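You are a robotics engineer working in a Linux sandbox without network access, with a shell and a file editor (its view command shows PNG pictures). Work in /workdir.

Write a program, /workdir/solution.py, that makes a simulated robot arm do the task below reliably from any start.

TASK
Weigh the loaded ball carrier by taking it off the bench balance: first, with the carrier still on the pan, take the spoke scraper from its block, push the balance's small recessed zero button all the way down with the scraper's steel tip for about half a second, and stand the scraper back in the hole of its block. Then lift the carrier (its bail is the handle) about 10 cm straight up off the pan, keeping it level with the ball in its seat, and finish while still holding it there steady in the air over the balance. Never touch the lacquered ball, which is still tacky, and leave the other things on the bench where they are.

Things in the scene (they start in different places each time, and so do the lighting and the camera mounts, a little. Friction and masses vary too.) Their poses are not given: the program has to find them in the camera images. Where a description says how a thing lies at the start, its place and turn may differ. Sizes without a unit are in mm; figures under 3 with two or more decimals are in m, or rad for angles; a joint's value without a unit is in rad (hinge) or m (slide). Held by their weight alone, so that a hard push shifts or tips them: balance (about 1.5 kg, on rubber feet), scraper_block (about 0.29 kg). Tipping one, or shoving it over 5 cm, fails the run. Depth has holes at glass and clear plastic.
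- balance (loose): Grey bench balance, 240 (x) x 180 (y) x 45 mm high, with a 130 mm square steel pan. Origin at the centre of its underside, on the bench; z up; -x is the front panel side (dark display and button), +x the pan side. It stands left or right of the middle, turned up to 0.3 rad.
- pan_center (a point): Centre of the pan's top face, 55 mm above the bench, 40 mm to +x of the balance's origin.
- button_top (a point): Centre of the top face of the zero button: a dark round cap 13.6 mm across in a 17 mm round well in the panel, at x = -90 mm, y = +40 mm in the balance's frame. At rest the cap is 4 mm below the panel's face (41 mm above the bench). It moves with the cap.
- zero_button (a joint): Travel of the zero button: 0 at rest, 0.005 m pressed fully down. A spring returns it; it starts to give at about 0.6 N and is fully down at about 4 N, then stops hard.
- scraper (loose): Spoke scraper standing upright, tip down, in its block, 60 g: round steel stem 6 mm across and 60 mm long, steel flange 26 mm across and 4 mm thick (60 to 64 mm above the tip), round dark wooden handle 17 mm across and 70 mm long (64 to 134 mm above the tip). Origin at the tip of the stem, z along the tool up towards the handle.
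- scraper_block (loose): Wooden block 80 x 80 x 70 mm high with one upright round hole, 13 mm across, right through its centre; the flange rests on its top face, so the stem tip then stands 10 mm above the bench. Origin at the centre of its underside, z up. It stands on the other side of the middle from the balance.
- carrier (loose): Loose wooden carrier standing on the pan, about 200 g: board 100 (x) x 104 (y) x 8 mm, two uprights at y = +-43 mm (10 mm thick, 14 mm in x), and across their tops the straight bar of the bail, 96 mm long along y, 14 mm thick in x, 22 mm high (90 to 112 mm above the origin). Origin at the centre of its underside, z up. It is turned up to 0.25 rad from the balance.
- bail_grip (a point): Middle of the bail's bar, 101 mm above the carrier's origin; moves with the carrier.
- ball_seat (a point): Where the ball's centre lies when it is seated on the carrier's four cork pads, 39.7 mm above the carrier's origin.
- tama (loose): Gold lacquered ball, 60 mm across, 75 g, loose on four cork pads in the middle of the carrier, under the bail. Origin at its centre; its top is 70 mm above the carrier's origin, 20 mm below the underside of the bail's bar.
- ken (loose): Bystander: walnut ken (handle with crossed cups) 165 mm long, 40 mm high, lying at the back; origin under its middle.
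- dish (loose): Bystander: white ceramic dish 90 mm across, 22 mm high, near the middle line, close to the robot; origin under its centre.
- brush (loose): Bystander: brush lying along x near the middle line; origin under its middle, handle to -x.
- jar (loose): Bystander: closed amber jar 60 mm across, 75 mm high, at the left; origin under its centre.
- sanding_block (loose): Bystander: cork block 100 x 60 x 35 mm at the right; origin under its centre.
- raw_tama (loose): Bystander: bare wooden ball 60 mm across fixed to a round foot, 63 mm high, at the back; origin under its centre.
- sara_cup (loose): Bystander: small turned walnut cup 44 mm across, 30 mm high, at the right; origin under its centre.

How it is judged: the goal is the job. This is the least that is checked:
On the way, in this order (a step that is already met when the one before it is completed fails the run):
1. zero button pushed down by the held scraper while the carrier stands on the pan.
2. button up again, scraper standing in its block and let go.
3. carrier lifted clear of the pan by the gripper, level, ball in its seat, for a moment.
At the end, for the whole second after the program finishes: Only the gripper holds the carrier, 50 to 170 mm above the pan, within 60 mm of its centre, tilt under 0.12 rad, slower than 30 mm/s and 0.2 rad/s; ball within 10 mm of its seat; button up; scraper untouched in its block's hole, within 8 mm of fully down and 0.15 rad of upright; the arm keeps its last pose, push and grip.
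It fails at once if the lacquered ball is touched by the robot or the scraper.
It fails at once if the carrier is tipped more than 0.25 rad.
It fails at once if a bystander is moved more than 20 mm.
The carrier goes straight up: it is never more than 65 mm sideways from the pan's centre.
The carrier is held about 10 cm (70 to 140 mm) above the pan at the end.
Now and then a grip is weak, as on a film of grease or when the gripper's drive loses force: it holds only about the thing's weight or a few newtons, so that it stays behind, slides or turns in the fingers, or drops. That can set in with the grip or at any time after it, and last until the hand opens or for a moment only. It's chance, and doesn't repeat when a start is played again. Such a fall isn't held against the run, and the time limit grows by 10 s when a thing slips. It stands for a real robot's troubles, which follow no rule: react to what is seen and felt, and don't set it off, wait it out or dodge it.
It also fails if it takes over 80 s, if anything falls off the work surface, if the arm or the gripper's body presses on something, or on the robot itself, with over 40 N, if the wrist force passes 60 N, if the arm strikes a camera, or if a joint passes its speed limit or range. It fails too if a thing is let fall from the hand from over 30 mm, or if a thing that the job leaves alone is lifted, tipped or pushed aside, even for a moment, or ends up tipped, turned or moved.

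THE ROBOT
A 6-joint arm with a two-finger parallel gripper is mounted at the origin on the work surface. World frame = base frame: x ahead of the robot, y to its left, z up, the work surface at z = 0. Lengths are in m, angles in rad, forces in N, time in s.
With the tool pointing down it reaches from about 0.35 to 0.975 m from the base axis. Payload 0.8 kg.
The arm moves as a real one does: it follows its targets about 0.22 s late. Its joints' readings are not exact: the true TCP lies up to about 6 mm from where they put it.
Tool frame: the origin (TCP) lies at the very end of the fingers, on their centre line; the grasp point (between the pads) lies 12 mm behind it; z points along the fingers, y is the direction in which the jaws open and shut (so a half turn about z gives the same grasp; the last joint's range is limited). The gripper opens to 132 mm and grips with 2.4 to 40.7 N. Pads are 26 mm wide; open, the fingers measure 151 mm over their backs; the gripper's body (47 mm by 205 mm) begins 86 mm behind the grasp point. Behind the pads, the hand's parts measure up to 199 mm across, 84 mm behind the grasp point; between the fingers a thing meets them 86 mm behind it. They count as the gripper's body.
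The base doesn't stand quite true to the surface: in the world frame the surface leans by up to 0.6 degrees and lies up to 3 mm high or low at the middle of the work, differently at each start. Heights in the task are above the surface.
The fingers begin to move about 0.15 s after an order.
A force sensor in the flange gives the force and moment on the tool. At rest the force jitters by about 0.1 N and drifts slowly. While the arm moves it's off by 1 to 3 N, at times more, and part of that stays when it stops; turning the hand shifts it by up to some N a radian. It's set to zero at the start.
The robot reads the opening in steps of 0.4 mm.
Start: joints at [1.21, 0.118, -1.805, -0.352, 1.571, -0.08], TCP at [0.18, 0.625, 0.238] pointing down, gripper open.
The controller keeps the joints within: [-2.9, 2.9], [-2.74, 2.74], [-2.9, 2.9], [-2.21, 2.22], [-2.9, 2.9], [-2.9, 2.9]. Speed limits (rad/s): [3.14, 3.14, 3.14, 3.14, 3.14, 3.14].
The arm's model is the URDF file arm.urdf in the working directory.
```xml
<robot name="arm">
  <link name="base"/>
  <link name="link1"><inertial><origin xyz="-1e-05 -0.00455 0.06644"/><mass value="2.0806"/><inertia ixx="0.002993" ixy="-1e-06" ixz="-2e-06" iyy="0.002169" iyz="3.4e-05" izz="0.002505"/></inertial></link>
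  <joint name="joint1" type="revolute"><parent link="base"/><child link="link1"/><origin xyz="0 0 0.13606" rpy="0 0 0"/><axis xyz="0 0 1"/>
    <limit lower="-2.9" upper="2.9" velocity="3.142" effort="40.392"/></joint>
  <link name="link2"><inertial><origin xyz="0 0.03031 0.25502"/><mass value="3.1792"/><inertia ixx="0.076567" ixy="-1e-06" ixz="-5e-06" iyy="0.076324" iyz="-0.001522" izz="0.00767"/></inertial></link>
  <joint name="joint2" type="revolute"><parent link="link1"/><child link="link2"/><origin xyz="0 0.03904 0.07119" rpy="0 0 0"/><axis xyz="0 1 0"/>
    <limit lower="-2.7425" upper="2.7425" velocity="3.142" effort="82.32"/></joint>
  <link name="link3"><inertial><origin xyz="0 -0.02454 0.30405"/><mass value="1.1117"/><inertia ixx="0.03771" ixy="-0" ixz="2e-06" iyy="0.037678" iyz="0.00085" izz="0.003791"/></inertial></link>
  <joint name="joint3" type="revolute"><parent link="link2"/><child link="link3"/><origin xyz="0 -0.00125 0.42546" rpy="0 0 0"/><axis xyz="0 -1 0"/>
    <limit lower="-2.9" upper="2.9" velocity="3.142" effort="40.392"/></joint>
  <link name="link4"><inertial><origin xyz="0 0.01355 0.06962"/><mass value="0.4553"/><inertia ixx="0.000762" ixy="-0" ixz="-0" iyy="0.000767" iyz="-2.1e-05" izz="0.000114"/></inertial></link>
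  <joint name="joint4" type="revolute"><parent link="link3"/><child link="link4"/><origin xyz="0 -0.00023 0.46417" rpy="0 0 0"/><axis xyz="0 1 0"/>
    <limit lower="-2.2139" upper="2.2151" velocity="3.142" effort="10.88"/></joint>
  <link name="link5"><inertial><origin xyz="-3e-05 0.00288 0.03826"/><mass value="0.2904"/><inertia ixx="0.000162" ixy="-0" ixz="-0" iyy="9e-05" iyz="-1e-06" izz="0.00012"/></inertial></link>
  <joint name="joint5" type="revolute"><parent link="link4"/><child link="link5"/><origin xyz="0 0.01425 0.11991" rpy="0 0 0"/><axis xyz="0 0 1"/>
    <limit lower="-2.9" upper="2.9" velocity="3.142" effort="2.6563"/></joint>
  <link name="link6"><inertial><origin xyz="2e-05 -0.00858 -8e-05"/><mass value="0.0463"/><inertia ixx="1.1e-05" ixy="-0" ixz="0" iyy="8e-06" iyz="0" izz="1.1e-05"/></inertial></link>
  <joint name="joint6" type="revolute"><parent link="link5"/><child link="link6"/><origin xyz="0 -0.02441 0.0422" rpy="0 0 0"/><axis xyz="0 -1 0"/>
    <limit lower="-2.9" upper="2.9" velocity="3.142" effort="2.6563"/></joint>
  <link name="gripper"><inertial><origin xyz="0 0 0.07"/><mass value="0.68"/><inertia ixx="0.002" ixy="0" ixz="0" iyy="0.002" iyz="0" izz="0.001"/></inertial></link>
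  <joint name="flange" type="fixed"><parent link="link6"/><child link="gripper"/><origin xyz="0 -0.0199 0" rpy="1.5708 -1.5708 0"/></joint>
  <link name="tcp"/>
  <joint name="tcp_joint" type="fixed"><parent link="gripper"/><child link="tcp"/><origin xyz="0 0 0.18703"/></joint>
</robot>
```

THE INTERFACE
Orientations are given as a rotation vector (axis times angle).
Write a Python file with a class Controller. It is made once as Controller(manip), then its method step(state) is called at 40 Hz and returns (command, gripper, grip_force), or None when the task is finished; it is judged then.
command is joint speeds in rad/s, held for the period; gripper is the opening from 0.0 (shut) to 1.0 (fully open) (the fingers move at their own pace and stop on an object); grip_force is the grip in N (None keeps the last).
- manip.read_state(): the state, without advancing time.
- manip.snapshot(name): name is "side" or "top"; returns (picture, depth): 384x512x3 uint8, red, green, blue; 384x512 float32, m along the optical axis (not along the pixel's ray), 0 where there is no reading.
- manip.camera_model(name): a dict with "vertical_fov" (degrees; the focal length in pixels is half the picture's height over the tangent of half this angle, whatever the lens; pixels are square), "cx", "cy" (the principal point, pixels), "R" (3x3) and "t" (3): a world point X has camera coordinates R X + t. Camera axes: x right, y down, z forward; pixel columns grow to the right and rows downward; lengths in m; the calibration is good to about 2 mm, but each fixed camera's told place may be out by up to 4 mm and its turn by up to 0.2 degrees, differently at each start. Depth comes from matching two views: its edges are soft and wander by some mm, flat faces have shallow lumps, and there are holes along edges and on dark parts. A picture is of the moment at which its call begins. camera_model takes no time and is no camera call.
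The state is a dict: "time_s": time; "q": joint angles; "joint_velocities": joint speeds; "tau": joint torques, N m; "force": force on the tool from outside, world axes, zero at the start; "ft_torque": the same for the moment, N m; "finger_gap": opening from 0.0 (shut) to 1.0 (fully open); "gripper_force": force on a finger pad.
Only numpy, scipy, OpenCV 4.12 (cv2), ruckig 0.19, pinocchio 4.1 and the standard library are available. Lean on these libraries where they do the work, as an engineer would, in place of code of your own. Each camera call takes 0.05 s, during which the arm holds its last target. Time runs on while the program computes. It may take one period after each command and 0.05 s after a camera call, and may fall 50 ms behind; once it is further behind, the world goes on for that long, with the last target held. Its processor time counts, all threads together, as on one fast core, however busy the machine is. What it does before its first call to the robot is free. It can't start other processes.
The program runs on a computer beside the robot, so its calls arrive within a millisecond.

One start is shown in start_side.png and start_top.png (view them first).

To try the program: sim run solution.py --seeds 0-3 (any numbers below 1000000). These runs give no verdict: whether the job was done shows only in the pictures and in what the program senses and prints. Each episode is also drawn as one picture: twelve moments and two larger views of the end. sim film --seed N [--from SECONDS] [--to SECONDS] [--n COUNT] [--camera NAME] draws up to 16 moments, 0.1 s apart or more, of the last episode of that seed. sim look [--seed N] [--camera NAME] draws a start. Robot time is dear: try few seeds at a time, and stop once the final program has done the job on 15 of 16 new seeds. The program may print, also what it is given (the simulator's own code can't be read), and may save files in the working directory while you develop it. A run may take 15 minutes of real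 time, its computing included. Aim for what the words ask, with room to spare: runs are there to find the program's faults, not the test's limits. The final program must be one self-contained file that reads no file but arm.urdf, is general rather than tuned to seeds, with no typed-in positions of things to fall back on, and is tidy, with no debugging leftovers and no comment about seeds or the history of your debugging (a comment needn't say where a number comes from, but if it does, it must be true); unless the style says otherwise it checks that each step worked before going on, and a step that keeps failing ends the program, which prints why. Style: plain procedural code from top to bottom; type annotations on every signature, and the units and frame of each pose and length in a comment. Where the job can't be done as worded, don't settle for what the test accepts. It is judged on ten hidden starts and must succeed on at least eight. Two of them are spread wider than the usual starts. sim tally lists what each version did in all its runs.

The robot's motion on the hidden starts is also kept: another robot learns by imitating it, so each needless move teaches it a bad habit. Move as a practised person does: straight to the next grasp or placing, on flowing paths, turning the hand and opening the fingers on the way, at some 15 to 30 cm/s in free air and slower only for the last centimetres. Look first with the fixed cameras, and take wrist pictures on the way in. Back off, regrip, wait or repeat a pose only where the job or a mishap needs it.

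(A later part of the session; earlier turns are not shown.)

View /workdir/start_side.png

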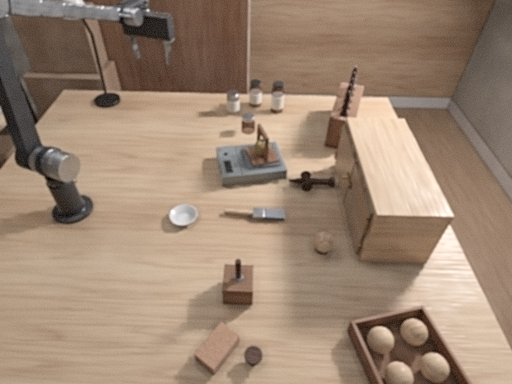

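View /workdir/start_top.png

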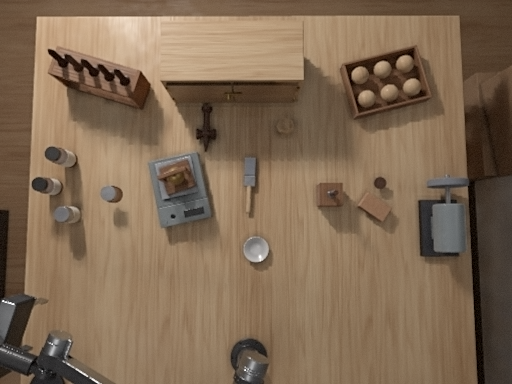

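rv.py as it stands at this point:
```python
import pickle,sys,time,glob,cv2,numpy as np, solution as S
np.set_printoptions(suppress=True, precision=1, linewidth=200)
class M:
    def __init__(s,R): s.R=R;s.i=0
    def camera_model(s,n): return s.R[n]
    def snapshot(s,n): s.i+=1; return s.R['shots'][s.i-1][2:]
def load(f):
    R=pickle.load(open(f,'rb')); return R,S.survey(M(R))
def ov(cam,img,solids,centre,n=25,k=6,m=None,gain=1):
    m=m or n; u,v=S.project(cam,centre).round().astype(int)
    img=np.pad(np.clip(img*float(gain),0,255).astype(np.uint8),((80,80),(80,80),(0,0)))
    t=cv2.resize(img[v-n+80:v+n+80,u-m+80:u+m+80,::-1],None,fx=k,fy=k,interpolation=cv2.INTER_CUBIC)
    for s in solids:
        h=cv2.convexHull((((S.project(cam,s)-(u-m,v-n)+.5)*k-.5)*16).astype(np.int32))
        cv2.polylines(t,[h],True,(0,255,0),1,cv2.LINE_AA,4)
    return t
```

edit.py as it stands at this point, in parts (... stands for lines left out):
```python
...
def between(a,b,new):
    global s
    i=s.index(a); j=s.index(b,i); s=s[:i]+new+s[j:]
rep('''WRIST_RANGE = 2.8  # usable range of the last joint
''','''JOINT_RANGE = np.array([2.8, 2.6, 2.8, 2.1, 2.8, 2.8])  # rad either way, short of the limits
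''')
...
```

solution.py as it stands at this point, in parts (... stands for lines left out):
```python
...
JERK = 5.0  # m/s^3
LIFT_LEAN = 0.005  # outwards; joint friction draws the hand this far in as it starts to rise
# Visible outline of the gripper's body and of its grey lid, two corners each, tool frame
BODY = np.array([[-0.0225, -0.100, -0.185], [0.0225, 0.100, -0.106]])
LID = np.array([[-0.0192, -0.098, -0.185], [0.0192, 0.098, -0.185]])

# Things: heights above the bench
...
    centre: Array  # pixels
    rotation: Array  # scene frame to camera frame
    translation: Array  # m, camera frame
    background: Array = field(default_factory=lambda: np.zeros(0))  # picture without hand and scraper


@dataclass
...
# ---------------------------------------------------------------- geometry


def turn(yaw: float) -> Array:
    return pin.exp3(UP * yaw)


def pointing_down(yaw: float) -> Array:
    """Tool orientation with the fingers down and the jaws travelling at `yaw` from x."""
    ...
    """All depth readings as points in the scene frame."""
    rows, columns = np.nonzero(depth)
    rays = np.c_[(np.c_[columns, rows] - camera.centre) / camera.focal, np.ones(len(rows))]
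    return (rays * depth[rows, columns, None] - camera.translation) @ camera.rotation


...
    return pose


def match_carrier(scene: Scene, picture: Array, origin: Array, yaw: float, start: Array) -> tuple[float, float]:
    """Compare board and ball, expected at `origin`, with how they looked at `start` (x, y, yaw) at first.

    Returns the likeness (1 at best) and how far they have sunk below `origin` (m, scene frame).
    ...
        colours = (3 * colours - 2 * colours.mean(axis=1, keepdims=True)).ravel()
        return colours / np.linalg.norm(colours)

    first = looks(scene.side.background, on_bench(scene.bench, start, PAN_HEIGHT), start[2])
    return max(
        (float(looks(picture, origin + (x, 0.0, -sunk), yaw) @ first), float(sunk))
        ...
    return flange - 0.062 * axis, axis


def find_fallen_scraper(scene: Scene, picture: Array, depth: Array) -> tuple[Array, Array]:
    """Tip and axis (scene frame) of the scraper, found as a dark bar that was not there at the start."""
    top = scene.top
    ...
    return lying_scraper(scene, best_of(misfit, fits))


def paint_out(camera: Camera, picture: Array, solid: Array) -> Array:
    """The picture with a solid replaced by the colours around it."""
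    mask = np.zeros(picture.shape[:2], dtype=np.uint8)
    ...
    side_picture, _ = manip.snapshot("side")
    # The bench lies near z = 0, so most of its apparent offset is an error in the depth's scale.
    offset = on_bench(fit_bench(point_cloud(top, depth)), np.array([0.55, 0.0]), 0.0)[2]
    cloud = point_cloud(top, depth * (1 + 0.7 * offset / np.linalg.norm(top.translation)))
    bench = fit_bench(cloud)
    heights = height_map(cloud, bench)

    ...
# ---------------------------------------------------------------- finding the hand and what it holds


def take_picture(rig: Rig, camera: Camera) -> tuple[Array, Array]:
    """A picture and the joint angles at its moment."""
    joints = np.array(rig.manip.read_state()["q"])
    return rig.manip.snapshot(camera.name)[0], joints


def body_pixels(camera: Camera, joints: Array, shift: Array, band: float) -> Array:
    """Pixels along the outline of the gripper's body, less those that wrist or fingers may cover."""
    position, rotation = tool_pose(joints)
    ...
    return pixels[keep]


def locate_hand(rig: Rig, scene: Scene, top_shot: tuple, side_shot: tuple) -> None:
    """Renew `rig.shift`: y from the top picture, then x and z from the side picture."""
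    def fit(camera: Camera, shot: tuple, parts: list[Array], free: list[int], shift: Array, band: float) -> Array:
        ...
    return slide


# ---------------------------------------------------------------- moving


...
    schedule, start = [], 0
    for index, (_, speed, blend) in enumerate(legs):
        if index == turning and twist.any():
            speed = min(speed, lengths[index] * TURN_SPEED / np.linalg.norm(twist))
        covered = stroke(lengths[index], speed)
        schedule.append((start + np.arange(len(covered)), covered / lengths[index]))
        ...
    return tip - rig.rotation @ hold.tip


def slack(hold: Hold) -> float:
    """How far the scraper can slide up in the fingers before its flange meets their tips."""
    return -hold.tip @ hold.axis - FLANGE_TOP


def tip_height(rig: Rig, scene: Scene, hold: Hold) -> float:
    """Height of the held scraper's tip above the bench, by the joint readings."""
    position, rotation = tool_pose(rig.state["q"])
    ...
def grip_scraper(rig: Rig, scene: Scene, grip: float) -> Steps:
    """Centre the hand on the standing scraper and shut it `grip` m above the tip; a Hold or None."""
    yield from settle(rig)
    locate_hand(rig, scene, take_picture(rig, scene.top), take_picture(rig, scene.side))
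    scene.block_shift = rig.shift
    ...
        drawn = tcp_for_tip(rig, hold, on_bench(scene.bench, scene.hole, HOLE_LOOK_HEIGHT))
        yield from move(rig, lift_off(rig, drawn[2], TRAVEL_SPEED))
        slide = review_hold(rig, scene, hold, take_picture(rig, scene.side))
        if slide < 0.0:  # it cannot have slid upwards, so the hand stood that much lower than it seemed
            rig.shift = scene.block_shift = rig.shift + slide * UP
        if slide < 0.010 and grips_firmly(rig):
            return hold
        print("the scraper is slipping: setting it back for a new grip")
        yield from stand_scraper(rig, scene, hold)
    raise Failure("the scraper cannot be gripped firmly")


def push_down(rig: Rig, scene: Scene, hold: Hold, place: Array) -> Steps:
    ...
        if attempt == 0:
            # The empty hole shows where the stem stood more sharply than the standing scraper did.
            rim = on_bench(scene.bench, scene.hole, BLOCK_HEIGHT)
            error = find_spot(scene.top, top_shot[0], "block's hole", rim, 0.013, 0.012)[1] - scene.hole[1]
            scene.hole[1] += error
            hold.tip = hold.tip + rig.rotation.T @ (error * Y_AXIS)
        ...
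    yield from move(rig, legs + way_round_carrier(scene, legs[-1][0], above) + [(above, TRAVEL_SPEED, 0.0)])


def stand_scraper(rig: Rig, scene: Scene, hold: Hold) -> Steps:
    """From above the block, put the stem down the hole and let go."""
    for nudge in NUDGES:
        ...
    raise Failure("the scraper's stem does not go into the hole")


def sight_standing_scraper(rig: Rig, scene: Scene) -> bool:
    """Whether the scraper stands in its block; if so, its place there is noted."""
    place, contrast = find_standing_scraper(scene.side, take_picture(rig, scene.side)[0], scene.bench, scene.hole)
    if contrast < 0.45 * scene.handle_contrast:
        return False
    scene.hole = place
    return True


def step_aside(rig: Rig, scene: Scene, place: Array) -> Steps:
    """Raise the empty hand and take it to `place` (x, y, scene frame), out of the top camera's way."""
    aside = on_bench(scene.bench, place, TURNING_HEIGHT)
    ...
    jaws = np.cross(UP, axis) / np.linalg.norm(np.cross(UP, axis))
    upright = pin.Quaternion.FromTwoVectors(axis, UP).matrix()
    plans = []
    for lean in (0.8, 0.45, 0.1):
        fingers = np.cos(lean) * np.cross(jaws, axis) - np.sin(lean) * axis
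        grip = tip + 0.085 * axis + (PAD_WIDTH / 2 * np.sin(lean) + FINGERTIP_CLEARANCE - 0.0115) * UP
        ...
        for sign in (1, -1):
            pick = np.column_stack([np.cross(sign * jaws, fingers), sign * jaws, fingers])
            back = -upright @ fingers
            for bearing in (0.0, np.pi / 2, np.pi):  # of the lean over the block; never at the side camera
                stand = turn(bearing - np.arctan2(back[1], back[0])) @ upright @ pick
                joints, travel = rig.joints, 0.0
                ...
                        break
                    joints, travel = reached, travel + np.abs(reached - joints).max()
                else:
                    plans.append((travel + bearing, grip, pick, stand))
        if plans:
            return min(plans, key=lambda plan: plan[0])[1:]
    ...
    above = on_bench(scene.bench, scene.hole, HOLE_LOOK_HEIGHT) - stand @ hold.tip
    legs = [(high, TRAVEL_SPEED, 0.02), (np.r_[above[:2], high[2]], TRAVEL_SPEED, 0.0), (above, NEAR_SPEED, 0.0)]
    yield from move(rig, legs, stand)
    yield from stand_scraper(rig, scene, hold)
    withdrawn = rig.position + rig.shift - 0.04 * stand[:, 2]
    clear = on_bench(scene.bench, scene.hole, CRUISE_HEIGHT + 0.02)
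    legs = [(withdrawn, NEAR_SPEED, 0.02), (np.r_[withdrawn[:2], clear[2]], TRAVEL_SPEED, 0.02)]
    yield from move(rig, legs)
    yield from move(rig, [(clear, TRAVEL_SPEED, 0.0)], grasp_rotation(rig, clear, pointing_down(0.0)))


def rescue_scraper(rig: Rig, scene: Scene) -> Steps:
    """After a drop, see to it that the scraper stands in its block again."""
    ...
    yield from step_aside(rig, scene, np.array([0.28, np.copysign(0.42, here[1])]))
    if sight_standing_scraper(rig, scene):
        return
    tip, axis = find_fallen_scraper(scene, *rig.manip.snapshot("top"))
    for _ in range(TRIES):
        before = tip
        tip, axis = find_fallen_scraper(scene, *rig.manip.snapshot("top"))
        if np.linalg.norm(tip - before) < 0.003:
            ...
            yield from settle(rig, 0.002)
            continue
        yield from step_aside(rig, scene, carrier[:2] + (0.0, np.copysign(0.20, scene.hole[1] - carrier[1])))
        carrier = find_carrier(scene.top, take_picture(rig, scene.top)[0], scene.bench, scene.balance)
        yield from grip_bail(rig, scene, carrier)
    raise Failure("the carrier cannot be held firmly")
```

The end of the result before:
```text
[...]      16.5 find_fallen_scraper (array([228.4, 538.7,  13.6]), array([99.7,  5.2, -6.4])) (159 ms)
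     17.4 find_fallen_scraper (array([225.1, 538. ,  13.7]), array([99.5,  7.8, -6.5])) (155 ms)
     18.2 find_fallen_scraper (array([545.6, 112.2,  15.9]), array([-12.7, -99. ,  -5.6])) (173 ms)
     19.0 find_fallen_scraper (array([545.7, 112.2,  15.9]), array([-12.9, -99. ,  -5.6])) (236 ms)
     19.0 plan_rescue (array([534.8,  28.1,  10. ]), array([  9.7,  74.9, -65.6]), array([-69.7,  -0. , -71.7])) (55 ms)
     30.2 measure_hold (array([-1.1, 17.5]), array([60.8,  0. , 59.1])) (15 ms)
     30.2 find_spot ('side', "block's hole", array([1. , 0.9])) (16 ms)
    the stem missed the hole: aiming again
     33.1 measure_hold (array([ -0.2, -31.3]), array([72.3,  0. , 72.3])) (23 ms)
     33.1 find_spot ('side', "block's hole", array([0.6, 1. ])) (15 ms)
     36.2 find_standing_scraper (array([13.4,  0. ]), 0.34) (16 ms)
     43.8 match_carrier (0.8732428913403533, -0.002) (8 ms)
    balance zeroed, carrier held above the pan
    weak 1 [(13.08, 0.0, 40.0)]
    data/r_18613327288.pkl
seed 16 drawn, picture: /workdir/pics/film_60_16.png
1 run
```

```bash
cd /workdir; cat > t14.py <<'E'
from rv import *
from solution import *
R,sc=load('data/r_18410264329.pkl'); sh=R['shots']; print([(s[0],round(s[1]['time_s'],1)) for s in sh])
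s=sh[6]; P,Q=tool_pose(s[1]['q']); r1=[]
for shift in(np.array([3,3,0])*1e-3,np.array([20.8,3.9,2.9])*1e-3):
    im=s[2].copy(); px=body_pixels(sc.side,s[1]['q'],shift,3); r1.append(ov(sc.side,im,[box(P+shift,Q,BODY)],P+.12*UP,n=45,k=5))
r1+=[ov(sc.side,s[2],[],P+.12*UP,n=45,k=5),ov(sc.side,sc.side.background,[],P+.12*UP,n=45,k=5)]
R,sc=load('data/r_18613327288.pkl'); r2=[]
for i,shift,tip,axis in R['calls'][2:]:
    s=R['shots'][i]; P,Q=tool_pose(s[1]['q']); T=P+shift+Q@R['calls'][2][2]
    r2.append(ov(sc.side,s[2],scraper_solids(T,Q@axis),T+.04*UP,n=45,k=5))
r2.append(ov(sc.side,R['shots'][i+1][2],[],T+.04*UP,n=45,k=5))
R,sc=load('data/r_18454821070.pkl'); s=R['shots'][-1]; t,a=find_fallen_scraper(sc,s[2],s[3]); r2.append(ov(sc.top,s[2],scraper_solids(t,a),t,n=45,k=5))
R,sc=load('data/r_18527548693.pkl'); r3=[]
for i,shift,tip,axis in R['calls'][2:6:3]:
    s=R['shots'][i]; P,Q=tool_pose(s[1]['q']); T=P+shift+Q@tip
    r3+=[ov(sc.side,s[2],x,T+.04*UP,n=28,k=8)[:448,:448] for x in([],scraper_solids(T,Q@axis))]
r3=np.pad(np.hstack(r3),((0,0),(0,8),(0,0)))
cv2.imwrite('pics/t.png',np.vstack([np.hstack(r1),np.hstack(r2),r3]))
E
python3 t14.py
```

View /workdir/pics/t.png

```text
[('top', 0.0), ('side', 0.1), ('top', 5.1), ('side', 5.1), ('side', 7.3), ('top', 10.3), ('side', 10.4), ('side', 12.7), ('top', 12.7), ('top', 12.8), ('top', 13.6), ('top', 14.4), ('top', 15.2)]
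```

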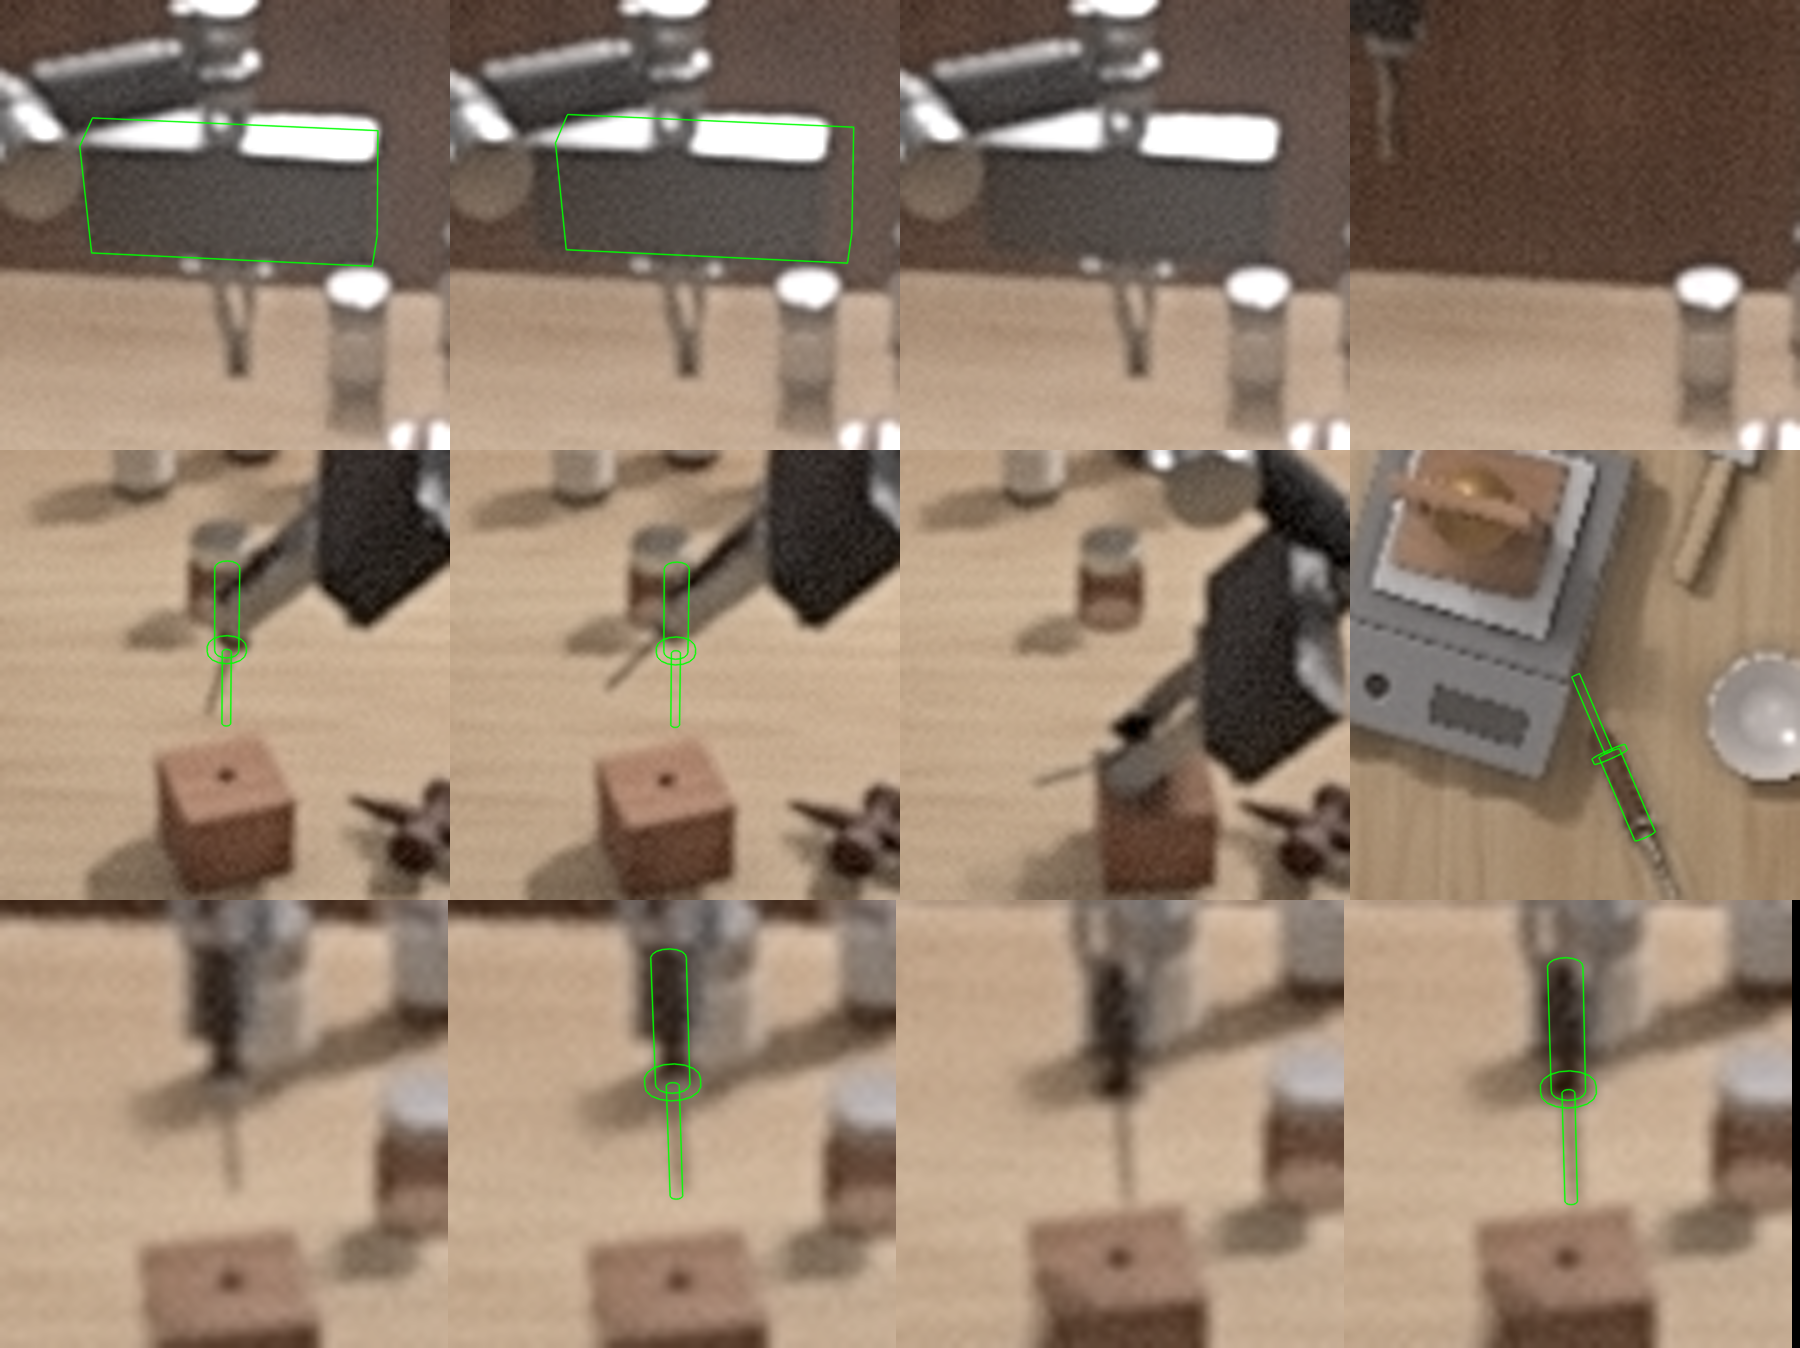

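```bash
cd /workdir; cat > t15.py <<'E'
from rv import *
from solution import *
def mis2(camera,picture,solids,pixels):
    shares = coverage(camera, solids, pixels)
    behind = shares[:, -1:] * camera.background[pixels[:, 1], pixels[:, 0]]
    seen, behind = np.hsplit(unexplained(shares, np.c_[picture[pixels[:, 1], pixels[:, 0]], behind]), 2)
    return (seen - behind * (seen * behind).sum() / (behind * behind).sum()).ravel()
def fit(cam,s,parts,free,shift,band,mf):
    P,Q=tool_pose(s[1]['q']); px=body_pixels(cam,s[1]['q'],shift,band); ax=np.eye(3)[free]
    return shift+refine(lambda o:mf(cam,s[2],[box(P+shift+o@ax,Q,p) for p in parts],px),np.zeros(2))@ax
for f in sorted(glob.glob('data/r_*')+glob.glob('old/r_*')):
    R,sc=load(f); sh=R['shots']
    if len(sh)<6: continue
    off=on_bench(fit_bench(point_cloud(sc.top,sh[0][3])),np.array([.55,0]),0)[2]; k=1+.7*off/np.linalg.norm(sc.top.translation)
    shift=np.zeros(3); seen=[]; out=[]
    for a,b in zip(sh[2:],sh[3:]):
        P,Q=tool_pose(a[1]['q'])
        if a[0]=='top' and b[0]=='side' and b[1]['time_s']-a[1]['time_s']<.1 and np.sign(P[1]) not in seen:
            seen.append(np.sign(P[1]))
            for band in(6,3): shift=fit(sc.top,a,[LID,BODY],[0,1],shift,band,misfit_on_background)
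            W=(point_cloud(sc.top,a[3]*k)-P-shift)@Q; m=(abs(W[:,0])<.012)&(abs(W[:,1]*np.sign(Q[0,1])-.065)<.023)&(abs(W[:,2]+.185)<.025)
            shift[2]+=-(np.median(W[m,2])+.185)
            shift=fit(sc.top,a,[LID,BODY],[0,1],shift,3,misfit_on_background)
            s1=fit(sc.side,b,[BODY],[0,2],shift,4,misfit_on_background); s2=fit(sc.side,b,[BODY],[0,2],shift,4,mis2)
            out.append((P[1],shift.copy(),s1-shift,s2-shift,m.sum()))
    L=R['log']; g=next(i for i,l in enumerate(L) if l['gripper_force']>20); Pg=tool_pose(L[g+3]['q'])[0]
    Fs=[l for l in L if l['force'][2]>7 and np.linalg.norm(tool_pose(l['q'])[0][:2]-sc.button)<.025]
    e=''
    if Fs and len(out)==2:
        Pp=tool_pose(Fs[-3]['q'])[0]; grip=Pg[2]+out[0][1][2]-on_bench(sc.bench,sc.hole,.01)[2]
        tip=Pp[2]+out[1][1][2]-grip-on_bench(sc.bench,sc.button,0)[2]; e='grip %.1f tip %.1f side %.1f'%(grip*1e3,tip*1e3,(tip+out[1][2][2]-out[0][2][2])*1e3)
    print(f[-10:-4],*['y%4d %s %s %s %d|'%(o[0]*1e3,o[1]*1e3,o[2][::2]*1e3,o[3][::2]*1e3,o[4]) for o in out],e)
E
python3 t15.py
```

```text
264329 y-240 [2.7 0.8 0.7] [ 3.4 -5.6] [ 3.4 -5.6] 122| y 343 [0.6 1.8 2.7] [16.7  0.1] [-8.  -0.8] 139| 
821070 y-136 [-1.4  6.2  6.8] [ 1.9 -0.1] [ 1.9 -0.1] 125| y 248 [-1.2  3.4  7.7] [ 0.6 -3.1] [ 0.4 -3.1] 140| grip 74.9 tip 34.5 side 31.5
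548693 y 319 [-3.   6.4  2.9] [-1.4 -1.8] [-1.3 -1.8] 130| y-182 [-1.6  5.2  5.2] [ 1.3 -3.3] [ 1.3 -3.3] 136| grip 76.7 tip 36.5 side 35.1
327288 y 125 [-1.  -0.3  2.5] [-2.  -0.5] [-2.  -0.5] 117| y-231 [-1.1 -1.8  2.3] [ 0.2 -3. ] [ 0.1 -3.1] 135| grip 75.0 tip 34.4 side 32.0
492293 y 120 [1.  0.1 7.1] [ 1.3 -5. ] [ 1.3 -4.9] 131| y-180 [ 1.2 -0.3  4.1] [2.1 0. ] [2. 0.] 149| grip 77.5 tip 31.9 side 36.9
570721 y-120 [6.7 2.  0.9] [ 0.9 -2.9] [ 1.  -2.9] 116| y 246 [3.7 4.  1.7] [ 0.2 -1.5] [ 0.3 -1.5] 149| grip 74.9 tip 35.8 side 37.2
807945 y-229 [7.7 3.1 6.2] [-0.9 -2.2] [-0.9 -2.2] 121| y 185 [5.2 2.7 4.3] [-1.  -0.9] [-1.1 -0.9] 145| grip 74.7 tip 35.0 side 36.3
595760 y 152 [0.3 9.9 2.9] [-3.  -1.5] [-3.5 -1.5] 116| y-139 [0.6 8.5 1.1] [-1.9  0.7] [-2.   0.6] 135| grip 73.5 tip 36.9 side 39.1
899476 y 310 [ 1.3  4.4 -1. ] [-3.2  4.9] [-3.1  5. ] 121| y-196 [-0.3  2.9  3.1] [ 1.5 -1.4] [ 1.5 -1.4] 139| grip 64.8 tip 39.6 side 33.2
046872 y 229 [-2.5  1.5  4. ] [ 1.3 -1.4] [ 1.3 -1.5] 125| y-115 [-1.1  0.1  6.8] [ 3.  -4.9] [ 2.7 -4.4] 134| grip 74.8 tip 44.6 side 41.2
871911 y-126 [-1.5  0.5  4.1] [ 3.2 -5.9] [ 3.2 -6. ] 125| y 395 [-2.7  1.6  1.2] [ 0.2 -2.9] [ 0. -3.] 136| grip 77.9 tip 32.4 side 35.5
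961116 y-237 [2.1 0.9 6.3] [-0.7 -5.5] [-0.8 -5.5] 119| y 185 [-2.1  0.9  4.2] [ 1.1 -3.2] [ 1.1 -3.2] 149| grip 77.4 tip 37.4 side 39.7
759649 y 271 [5.3 4.4 4.7] [-1.3 -1.2] [-1.3 -1.2] 118| y-140 [6.  3.3 4.9] [ 1.8 -2.6] [ 1.9 -2.7] 136| grip 74.2 tip 35.5 side 34.1
586752 y-211 [2.3 0.2 5.4] [ 2.3 -1.2] [ 2.3 -1.2] 125| y 231 [0.5 0.7 3.7] [ 1.2 -0.9] [ 1.  -0.7] 149| grip 73.9 tip 33.3 side 33.6
198147 y-291 [-1.6 -0.3 -0.3] [ 0.1 -3.6] [ 0.  -3.7] 132| y 375 [-5.3  1.1  2.8] [-6.3 -8.7] [-5.9 -4.9] 137| grip 75.8 tip 40.5 side 35.4
757743 y 375 [2.  5.1 2.9] [-4.1 -2. ] [-4.  -2.1] 117| y-167 [2.1 3.6 2.7] [ 1.5 -2.2] [ 1.5 -2.2] 140| grip 75.7 tip 38.3 side 38.1
327397 y 188 [2.3 4.1 5.8] [ 1.7 -1.6] [ 1.7 -1.7] 124| y -65 [3.3 2.9 6. ] [ 2.2 -2.8] [ 2.2 -2.8] 146| grip 77.4 tip 35.1 side 34.0
```

```bash
cd /workdir; cat > edit7.py <<'E'
exec(open('edit.py').read().split("rep('''WRIST")[0])
rep('[[-0.0225, -0.100, -0.185], [0.0225, 0.100, -0.106]]','[[-0.0225, -0.099, -0.186], [0.0225, 0.099, -0.106]]')
rep('[[-0.0192, -0.098, -0.185], [0.0192, 0.098, -0.185]]','[[-0.0192, -0.097, -0.186], [0.0192, 0.097, -0.186]]')
rep('''    background: Array = field(default_factory=lambda: np.zeros(0))  # picture without hand and scraper
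''','''    depth_scale: float = 1.0
    background: Array = field(default_factory=lambda: np.zeros(0))  # first picture, without the scraper


@dataclass
class Shot:
    picture: Array
    depth: Array  # m
    joints: Array  # rad, at the picture's moment
''')
rep('(rays * depth[rows, columns, None] -','(rays * depth[rows, columns, None] * camera.depth_scale -')
rep('''    cloud = point_cloud(top, depth * (1 + 0.7 * offset / np.linalg.norm(top.translation)))
''','''    top.depth_scale = 1 + 0.7 * offset / np.linalg.norm(top.translation)
    cloud = point_cloud(top, depth)
''')
between('def take_picture(','def body_pixels','''def take_shot(rig: Rig, camera: Camera) -> Shot:
    joints = np.array(rig.manip.read_state()["q"])
    return Shot(*rig.manip.snapshot(camera.name), joints)


''')
between('def locate_hand(','# ---------------------------------------------------------------- moving','''def fit_body(camera: Camera, shot: Shot, shift: Array, band: float) -> Array:
    """`shift` corrected across the camera's view so that the body's outline fits the picture."""
    position, rotation = tool_pose(shot.joints)
    pixels = body_pixels(camera, shot.joints, shift, band)
    parts, axes = ([LID, BODY], np.array([X_AXIS, Y_AXIS])) if camera.name == "top" else ([BODY], np.array([X_AXIS, UP]))

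    def misfit(offset: Array) -> Array:
        solids = [box(position + shift + offset @ axes, rotation, part) for part in parts]
        return misfit_on_background(camera, shot.picture, solids, pixels)

    return shift + refine(misfit, np.zeros(2)) @ axes


def fit_lid_height(top: Camera, shot: Shot, shift: Array) -> Array:
    """`shift` with its z taken from the depth readings on the outer half of the body's lid."""
    position, rotation = tool_pose(shot.joints)
    outwards = np.sign(rotation[0, 1])
    patch = [(-0.012, 0.042 * outwards, LID[0, 2]), (0.012, 0.088 * outwards, LID[0, 2])]
    columns, rows = pixels_on(top, box(position + shift, rotation, patch)).T
    depth = np.zeros_like(shot.depth)
    depth[rows, columns] = shot.depth[rows, columns]
    errors = (point_cloud(top, depth) - position - shift) @ rotation[:, 2] - LID[0, 2]
    errors = errors[np.abs(errors) < 0.025]
    return shift - np.median(errors) * UP if len(errors) > 20 else shift


def body_stands_out(side: Camera, shot: Shot, shift: Array) -> bool:
    """Whether the black body has a light enough background for its outline to be trusted."""
    position, rotation = tool_pose(shot.joints)
    pixels = body_pixels(side, shot.joints, shift, 4.0)
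    inside = inset(side, box(position + shift, rotation, BODY), pixels)
    grey = shot.picture[pixels[:, 1], pixels[:, 0]].mean(axis=1)
    return np.median(grey[inside > 1]) < 0.65 * np.percentile(grey[inside < -1], 30)


def locate_hand(rig: Rig, scene: Scene, top_shot: Shot, side_shot: Shot) -> None:
    """Renew `rig.shift` from the top camera, then from the side camera if it sees the body well."""
    shift = fit_body(scene.top, top_shot, rig.shift, 6.0)
    shift = fit_body(scene.top, top_shot, fit_lid_height(scene.top, top_shot, shift), 3.0)
    if body_stands_out(scene.side, side_shot, shift):
        from_side = fit_body(scene.side, side_shot, shift, 4.0)
        if np.abs(from_side - shift).max() < 0.008:
            shift = np.array([from_side[0], shift[1], (from_side[2] + shift[2]) / 2])
    if np.linalg.norm(shift) > 0.03:
        raise Failure("the hand is not where the cameras should see it")
    rig.shift = shift


def changed_hold(hold: Hold, change: Array) -> Hold:
    """`hold` after (a slide down its axis, a shift along tool x, a swing about the jaws' axis)."""
    slide, sideways, swing = change
    swung = pin.exp3(swing * Y_AXIS)
    pivot = hold.tip - (hold.tip @ hold.axis) * hold.axis
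    return Hold(pivot + swung @ (hold.tip - pivot - slide * hold.axis) + sideways * X_AXIS, swung @ hold.axis)


def measure_hold(rig: Rig, scene: Scene, hold: Hold, shot: Shot) -> Array:
    """How the scraper has changed from `hold` in a side picture; see `changed_hold`.

    Shift and swing show only when the jaws travel along the camera's line of sight.
    """
    position, rotation = tool_pose(shot.joints)
    position += rig.shift
    fingers = [box(position, rotation, [(-0.013, y * 0.008, -0.10), (0.013, y * 0.030, 0.0)]) for y in (-1, 1)]

    def placed(change: Array) -> tuple[Array, Array]:
        changed = changed_hold(hold, np.r_[change, 0.0, 0.0][:3])
        return position + rotation @ changed.tip, rotation @ changed.axis

    def visible(solid: Array) -> Array:
        near = pixels_on(scene.side, solid)
        return near[np.all([inset(scene.side, finger, near) < 0 for finger in fingers], axis=0)]

    def misfit(change: Array) -> Array:
        return misfit_on_background(scene.side, shot.picture, scraper_solids(*placed(change)), pixels)

    tip, axis = placed(np.zeros(3))
    if abs(rotation[0, 1]) > 0.7:
        pixels = visible(rod(tip, 0.034, slack(hold) - 0.072, slack(hold) + 0.130, axis))
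        change = best_of(misfit, np.arange(0.0, 0.068, 0.004)[:, None] - slack(hold))
    else:
        pixels = visible(np.vstack([rod(tip, 0.130, -0.02, 0.02, axis), rod(tip, 0.030, 0.080, 0.080, axis)]))
        change = best_of(misfit, [(0.0, 0.0, swing) for swing in np.linspace(-0.8, 0.8, 33)])
    tip, axis = placed(change)
    pixels = visible(rod(tip, 0.034, -0.006, 0.130, axis))
    return np.r_[refine(misfit, change, np.array([0.002, 0.002, 0.03])[:len(change)]), 0.0, 0.0][:3]


def review_hold(rig: Rig, scene: Scene, hold: Hold, shot: Shot) -> float:
    """Correct `hold` by a side picture; returns how far the scraper has slid down in the fingers."""
    require_scraper(rig)
    change = measure_hold(rig, scene, hold, shot)
    change[0] = max(change[0], -slack(hold)) if abs(change[0]) > 0.005 else 0.0
    changed = changed_hold(hold, change)
    hold.tip, hold.axis = changed.tip, changed.axis
    return change[0]


''')
i=s.index('def slack('); j=s.index('def tip_height('); sl=s[i:j]; s=s[:i]+s[j:]
rep('def changed_hold(',sl+'def changed_hold(')
s=s.replace('take_picture(rig, scene.side)[0]','take_shot(rig, scene.side).picture').replace('take_picture(rig, scene.top)[0]','take_shot(rig, scene.top).picture').replace('take_picture','take_shot')
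rep('top_shot[0]','top_shot.picture'); rep(' shot[0]',' shot.picture')
rep('''    picture, joints = take_shot(rig, scene.side)
    origin = on_bench(scene.bench, carrier, PAN_HEIGHT) + tool_pose(joints)[0] - start
    likeness, sunk = match_carrier(scene, picture, origin, carrier[2], scene.carrier)''','''    shot = take_shot(rig, scene.side)
    origin = on_bench(scene.bench, carrier, PAN_HEIGHT) + tool_pose(shot.joints)[0] - start
    likeness, sunk = match_carrier(scene, shot.picture, origin, carrier[2])''')
rep('yaw: float, start: Array) ->','yaw: float) ->')
rep('with how they looked at `start` (x, y, yaw) at first.','with how they looked in the first side picture.')
rep('on_bench(scene.bench, start, PAN_HEIGHT), start[2])','on_bench(scene.bench, scene.carrier, PAN_HEIGHT), scene.carrier[2])')
rep('''        if slide < 0.0:  # it cannot have slid upwards, so the hand stood that much lower than it seemed
            rig.shift = scene.block_shift = rig.shift + slide * UP
''','')
between('def find_fallen_scraper(','def paint_out(','''def find_fallen_scraper(scene: Scene, shot: Shot) -> tuple[Array, Array]:
    """Tip and axis (scene frame) of the scraper, found as a dark bar that was not there at the start."""
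    top = scene.top
    ground = np.moveaxis(np.indices(MAP_SHAPE), 0, -1) * MAP_CELL + MAP_CORNER
    level = ground @ scene.bench[:2] + scene.bench[2] + ndimage.median_filter(scene.heights, 3) + 0.010
    points = np.dstack([ground, level])
    pixels = project(top, points).astype(np.float32)
    change = np.log((shot.picture + 5.0) / (top.background + 5.0)).astype(np.float32)
    change = cv2.remap(change, pixels, None, cv2.INTER_LINEAR)
    darkened = np.clip(1 - np.exp(change.mean(axis=2) - np.median(change)), 0, 1)
    depth = cv2.remap(shot.depth, pixels, None, cv2.INTER_NEAREST)
    under_arm = (depth > 0) & (depth < points @ top.rotation[2] + top.translation[2] - 0.12)
    free = ~ndimage.maximum_filter(under_arm, 13) & (ground[..., 0] > 0.27) & (np.abs(ground[..., 1]) < 0.5)

    x, y = np.mgrid[-10:11, -10:11] * MAP_CELL
    bars = []
    for yaw in np.arange(16) * np.pi / 16:
        along, across = np.abs(x * np.cos(yaw) + y * np.sin(yaw)), np.abs(y * np.cos(yaw) - x * np.sin(yaw))
        bar, flanks = (along < 0.034) & (across < 0.006), (along < 0.034) & (np.abs(across - 0.017) < 0.005)
        scores = cv2.filter2D(darkened, -1, bar / bar.sum() - flanks / flanks.sum()) * free
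        bars.append((scores.max(), *ground[np.unravel_index(scores.argmax(), MAP_SHAPE)], yaw))
    score, *pose = max(bars)
    if score < 0.15:
        raise Failure("the fallen scraper is not to be seen")

    def stem_trace(way: Array) -> float:
        """How strongly a thin line shows where the stem would be."""
        strip = np.moveaxis(np.mgrid[-0.095:-0.054:0.004, -0.016:0.017:0.004], 0, -1) @ turn(way[2])[:2, :2].T
        cells = ((way[:2] + strip - MAP_CORNER) / MAP_CELL)[..., ::-1].astype(np.float32)
        return float(np.abs(np.diff(cv2.remap(change, cells, None, cv2.INTER_LINEAR), 2, axis=1).mean(axis=0)).sum())

    def misfit(guess: Array) -> Array:
        return misfit_on_background(top, shot.picture, scraper_solids(*lying_scraper(scene, guess)), near)

    pose = max((np.array(pose), np.array(pose) + (0.0, 0.0, np.pi)), key=stem_trace)
    tip, axis = lying_scraper(scene, pose)
    near = pixels_on(top, rod(tip, 0.036, -0.005, 0.145, axis))
    return lying_scraper(scene, refine(misfit, pose, np.array([0.002, 0.002, 0.04])))


''')
s=s.replace('find_fallen_scraper(scene, *rig.manip.snapshot("top"))','find_fallen_scraper(scene, take_shot(rig, scene.top))')
rep('for lean in (0.8, 0.45, 0.1)','for lean in (0.7, 0.4, 0.1)')
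rep('''            for bearing in (0.0, np.pi / 2, np.pi):  # of the lean over the block; never at the side camera''','''            for bearing, penalty in ((0.0, 0.0), (np.pi, 1.0), (np.pi / 2, 4.0)):  # best seen from the side first''')
rep('travel + bearing','travel + penalty')
rep('''    if contrast < 0.45 * scene.handle_contrast:''','''    if contrast < 0.45 * scene.handle_contrast or abs(place[0] - scene.hole[0]) > 0.010:''')
between('def stand_scraper(','def sight_standing','''def straighten(rig: Rig, scene: Scene, hold: Hold) -> Steps:
    """Above the block, look at the held scraper and turn the hand until it hangs upright."""
    for _ in range(TRIES):
        yield from settle(rig)
        shot = take_shot(rig, scene.side)
        review_hold(rig, scene, hold, shot)
        axis = rig.rotation @ hold.axis
        if axis[2] > np.cos(0.05):
            return shot
        rotation = pin.Quaternion.FromTwoVectors(axis, UP).matrix() @ rig.rotation
        if rotation[2, 2] > 0.0:
            break
        above = on_bench(scene.bench, scene.hole, HOLE_LOOK_HEIGHT) - rotation @ hold.tip
        yield from move(rig, [(above, NEAR_SPEED, 0.0)], rotation)
    raise Failure("the scraper cannot be brought upright")


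def insert_stem(rig: Rig, scene: Scene, hold: Hold, place: Array) -> Steps:
    """Lower the stem at `place` (x, y, scene frame); True if it went down the hole."""
    entry = tcp_for_tip(rig, hold, on_bench(scene.bench, place, BLOCK_HEIGHT))
    seated = entry - (BLOCK_HEIGHT - STANDING_TIP_HEIGHT - 0.002) * UP
    stop_force = upward_force(rig, 8) + 3.5
    blocked = yield from lower(rig, seated, (entry[2] + 0.004, entry[2] - 0.012, 0.028), stop_force)
    if blocked:
        yield from wait(0.35)
        if upward_force(rig) < stop_force - 1.5:  # it only grazed the rim
            z = rig.position[2] + rig.shift[2]
            blocked = yield from lower(rig, seated, (z, z - 0.015, 0.028), stop_force)
    return not blocked or BLOCK_HEIGHT - tip_height(rig, scene, hold) > max(0.040, slack(hold) + 0.006)


def stand_scraper(rig: Rig, scene: Scene, hold: Hold) -> Steps:
    """From above the block, put the stem down the hole and let go."""
    for nudge in NUDGES:
        shot = yield from straighten(rig, scene, hold)
        rim = on_bench(scene.bench, scene.hole, BLOCK_HEIGHT)
        moved = find_spot(scene.side, shot.picture, "block's hole", rim, 0.013, 0.009)[0] - scene.hole[0]
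        scene.hole[0] += moved / 2 if abs(moved) < 0.004 else moved  # shading shifts each sighting a little
        if (yield from insert_stem(rig, scene, hold, scene.hole + nudge)):
            yield from wait(0.15)
            yield from let_go(rig)
            return
        print("the stem missed the hole: aiming again")
        above = tcp_for_tip(rig, hold, rim + 0.035 * UP)
        yield from move(rig, lift_off(rig, above[2], NEAR_SPEED))
    raise Failure("the scraper's stem does not go into the hole")


def require_standing(rig: Rig, scene: Scene) -> None:
    if not sight_standing_scraper(rig, scene):
        raise Dropped


''')
rep('''        yield from stand_scraper(rig, scene, hold)
    raise Failure("the scraper cannot be gripped''','''        yield from stand_scraper(rig, scene, hold)
        require_standing(rig, scene)
    raise Failure("the scraper cannot be gripped''')
rep('''                yield from stand_scraper(rig, scene, hold)
''','''                yield from stand_scraper(rig, scene, hold)
                require_standing(rig, scene)
''')
rep('''grasp_rotation(rig, clear, pointing_down(0.0)))
''','''grasp_rotation(rig, clear, pointing_down(0.0)))
    require_standing(rig, scene)
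''')
rep('0.04 * stand[:, 2]','0.04 * rig.rotation[:, 2]')
i=s.index('def require_standing('); j=s.index('def sight_standing'); sl=s[i:j]; s=s[:i]+s[j:]
rep('def step_aside(',sl+'def step_aside(')
rep('''            speed = min(speed, lengths[index] * TURN_SPEED / np.linalg.norm(twist))''','''            speed = min(speed, lengths[index] / max(np.linalg.norm(twist) / TURN_SPEED, 1e-3))''')
open('solution.py','w').write(s)
E
python3 edit7.py; cat > t16.py <<'E'
from rv import *
from solution import *
sh_=lambda s:Shot(s[2],s[3],s[1]['q'])
T=[]
for f in sorted(glob.glob('data/r_*')+glob.glob('old/r_*')):
    R,sc=load(f); sh=R['shots']; rig=Rig(None,{},None,None,None); seen=[]; out=[]
    for a,b in zip(sh[2:],sh[3:]):
        P,Q=tool_pose(a[1]['q'])
        if a[0]=='top' and b[0]=='side' and b[1]['time_s']-a[1]['time_s']<.1 and np.sign(P[1]) not in seen:
            seen.append(np.sign(P[1])); t=time.process_time(); locate_hand(rig,sc,sh_(a),sh_(b)); t=time.process_time()-t
            out+=[int(P[1]*1e3),rig.shift*1e3,body_stands_out(sc.side,sh_(b),rig.shift),int(t*1e3)]
    print(f[-10:-4],*out)
    fall=[s for s in sh[2:] if s[0]=='top' and tool_pose(s[1]['q'])[0][0]<.31]
    for s in fall[:3]:
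        t,a=find_fallen_scraper(sc,sh_(s)); print('    fallen',t*1e3,a*100)
    if fall: T.append(ov(sc.top,s[2],scraper_solids(t,a),t+.07*a,n=30,k=5))
    if f.endswith('327288.pkl'):
        for i,shift,tip,axis in R['calls'][2:]:
            rig.shift=shift; h=Hold(R['calls'][2][2],axis); c=measure_hold(rig,sc,h,sh_(sh[i])); print('    swing',c*1e3); h=changed_hold(h,c)
            P,Q=tool_pose(sh[i][1]['q']); T.append(ov(sc.side,sh[i][2],scraper_solids(P+shift+Q@h.tip,Q@h.axis),P,n=30,k=5))
T+=[T[0]*0]*(-len(T)%4)
cv2.imwrite('pics/t.png',np.vstack([np.hstack(T[i:i+4]) for i in range(0,len(T),4)]))
E
OMP_NUM_THREADS=1 python3 t16.py
```

View /workdir/pics/t.png

```text
264329 -240 [ 6.5  0.8 -2.4] True 49 343 [0.6 1.9 1.7] False 33
    fallen [541.1  21.2  16.1] [ 3.7 99.8 -5.8]
    fallen [541.2  21.1  16.1] [ 3.7 99.8 -5.8]
    fallen [541.5  24.5  16.1] [ 3.4 99.8 -5.7]
821070 -136 [0.5 6.3 6.3] True 31 248 [-0.8  3.5  5.5] True 26
    fallen [256.4  43.8  18.6] [89.8 43.6 -6. ]
    fallen [255.9  44.   18.7] [90.  43.3 -6. ]
548693 319 [-4.5  6.5  1.5] True 39 -182 [-0.3  5.3  3.1] True 40
    fallen [ 453.9 -116.8   17.5] [47.  88.  -6.6]
    fallen [ 454.7 -117.4   17.5] [46.  88.5 -6.7]
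    fallen [ 453.6 -117.    17.5] [47.1 88.  -6.6]
327288 125 [-2.9 -0.2  1.6] True 28 -231 [-1.4 -1.8  0.3] True 34
    fallen [537.2 113.8  15.9] [ -5.2 -99.7  -5.6]
    fallen [535.1 113.6   7.1] [ -3.  -99.6   8.6]
    fallen [537.5 113.7  15.9] [ -5.2 -99.7  -5.6]
    swing [ -14.3    9.2 -269.8]
    swing [ -14.7   -1.3 -679.7]
492293 120 [1.8 0.1 4.2] True 27 -180 [ 3.5 -0.4  3.8] True 28
570721 -120 [ 7.8  1.9 -1. ] True 36 246 [3.8 4.  0.5] True 30
807945 -229 [7.3 3.  4.8] True 40 185 [4.3 2.8 3.3] True 32
595760 152 [-3.   9.9  1.7] True 54 -139 [-1.2  8.5  1. ] True 38
899476 310 [-2.   4.5  1. ] True 52 -196 [1.1 2.9 2. ] True 37
046872 229 [-1.   1.6  3. ] True 33 -115 [1.6 0.  3.9] True 32
871911 -126 [1.3 0.5 0.7] True 37 395 [-2.5  1.7  0.4] False 30
961116 -237 [1.2 0.8 3.2] True 43 185 [-1.2  0.9  2.3] True 29
759649 271 [3.7 4.5 3.6] True 45 -140 [7.8 3.3 3.2] True 35
586752 -211 [4.5 0.2 4.5] True 45 231 [1.5 0.7 2.8] True 37
808815
198147 -291 [-1.8 -0.5 -2.4] True 26 375 [-4.5  1.2  1.6] False 23
    fallen [458.6  -1.6  12.1] [43.1 90.  -6.6]
    fallen [458.6  -1.6  12.1] [43.2 90.  -6.6]
757743 375 [-2.   5.1  1.5] True 38 -167 [3.9 3.5 1.1] True 33
327397 188 [4.1 4.1 4.6] True 28 -65 [5.6 2.8 4.3] True 27
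```

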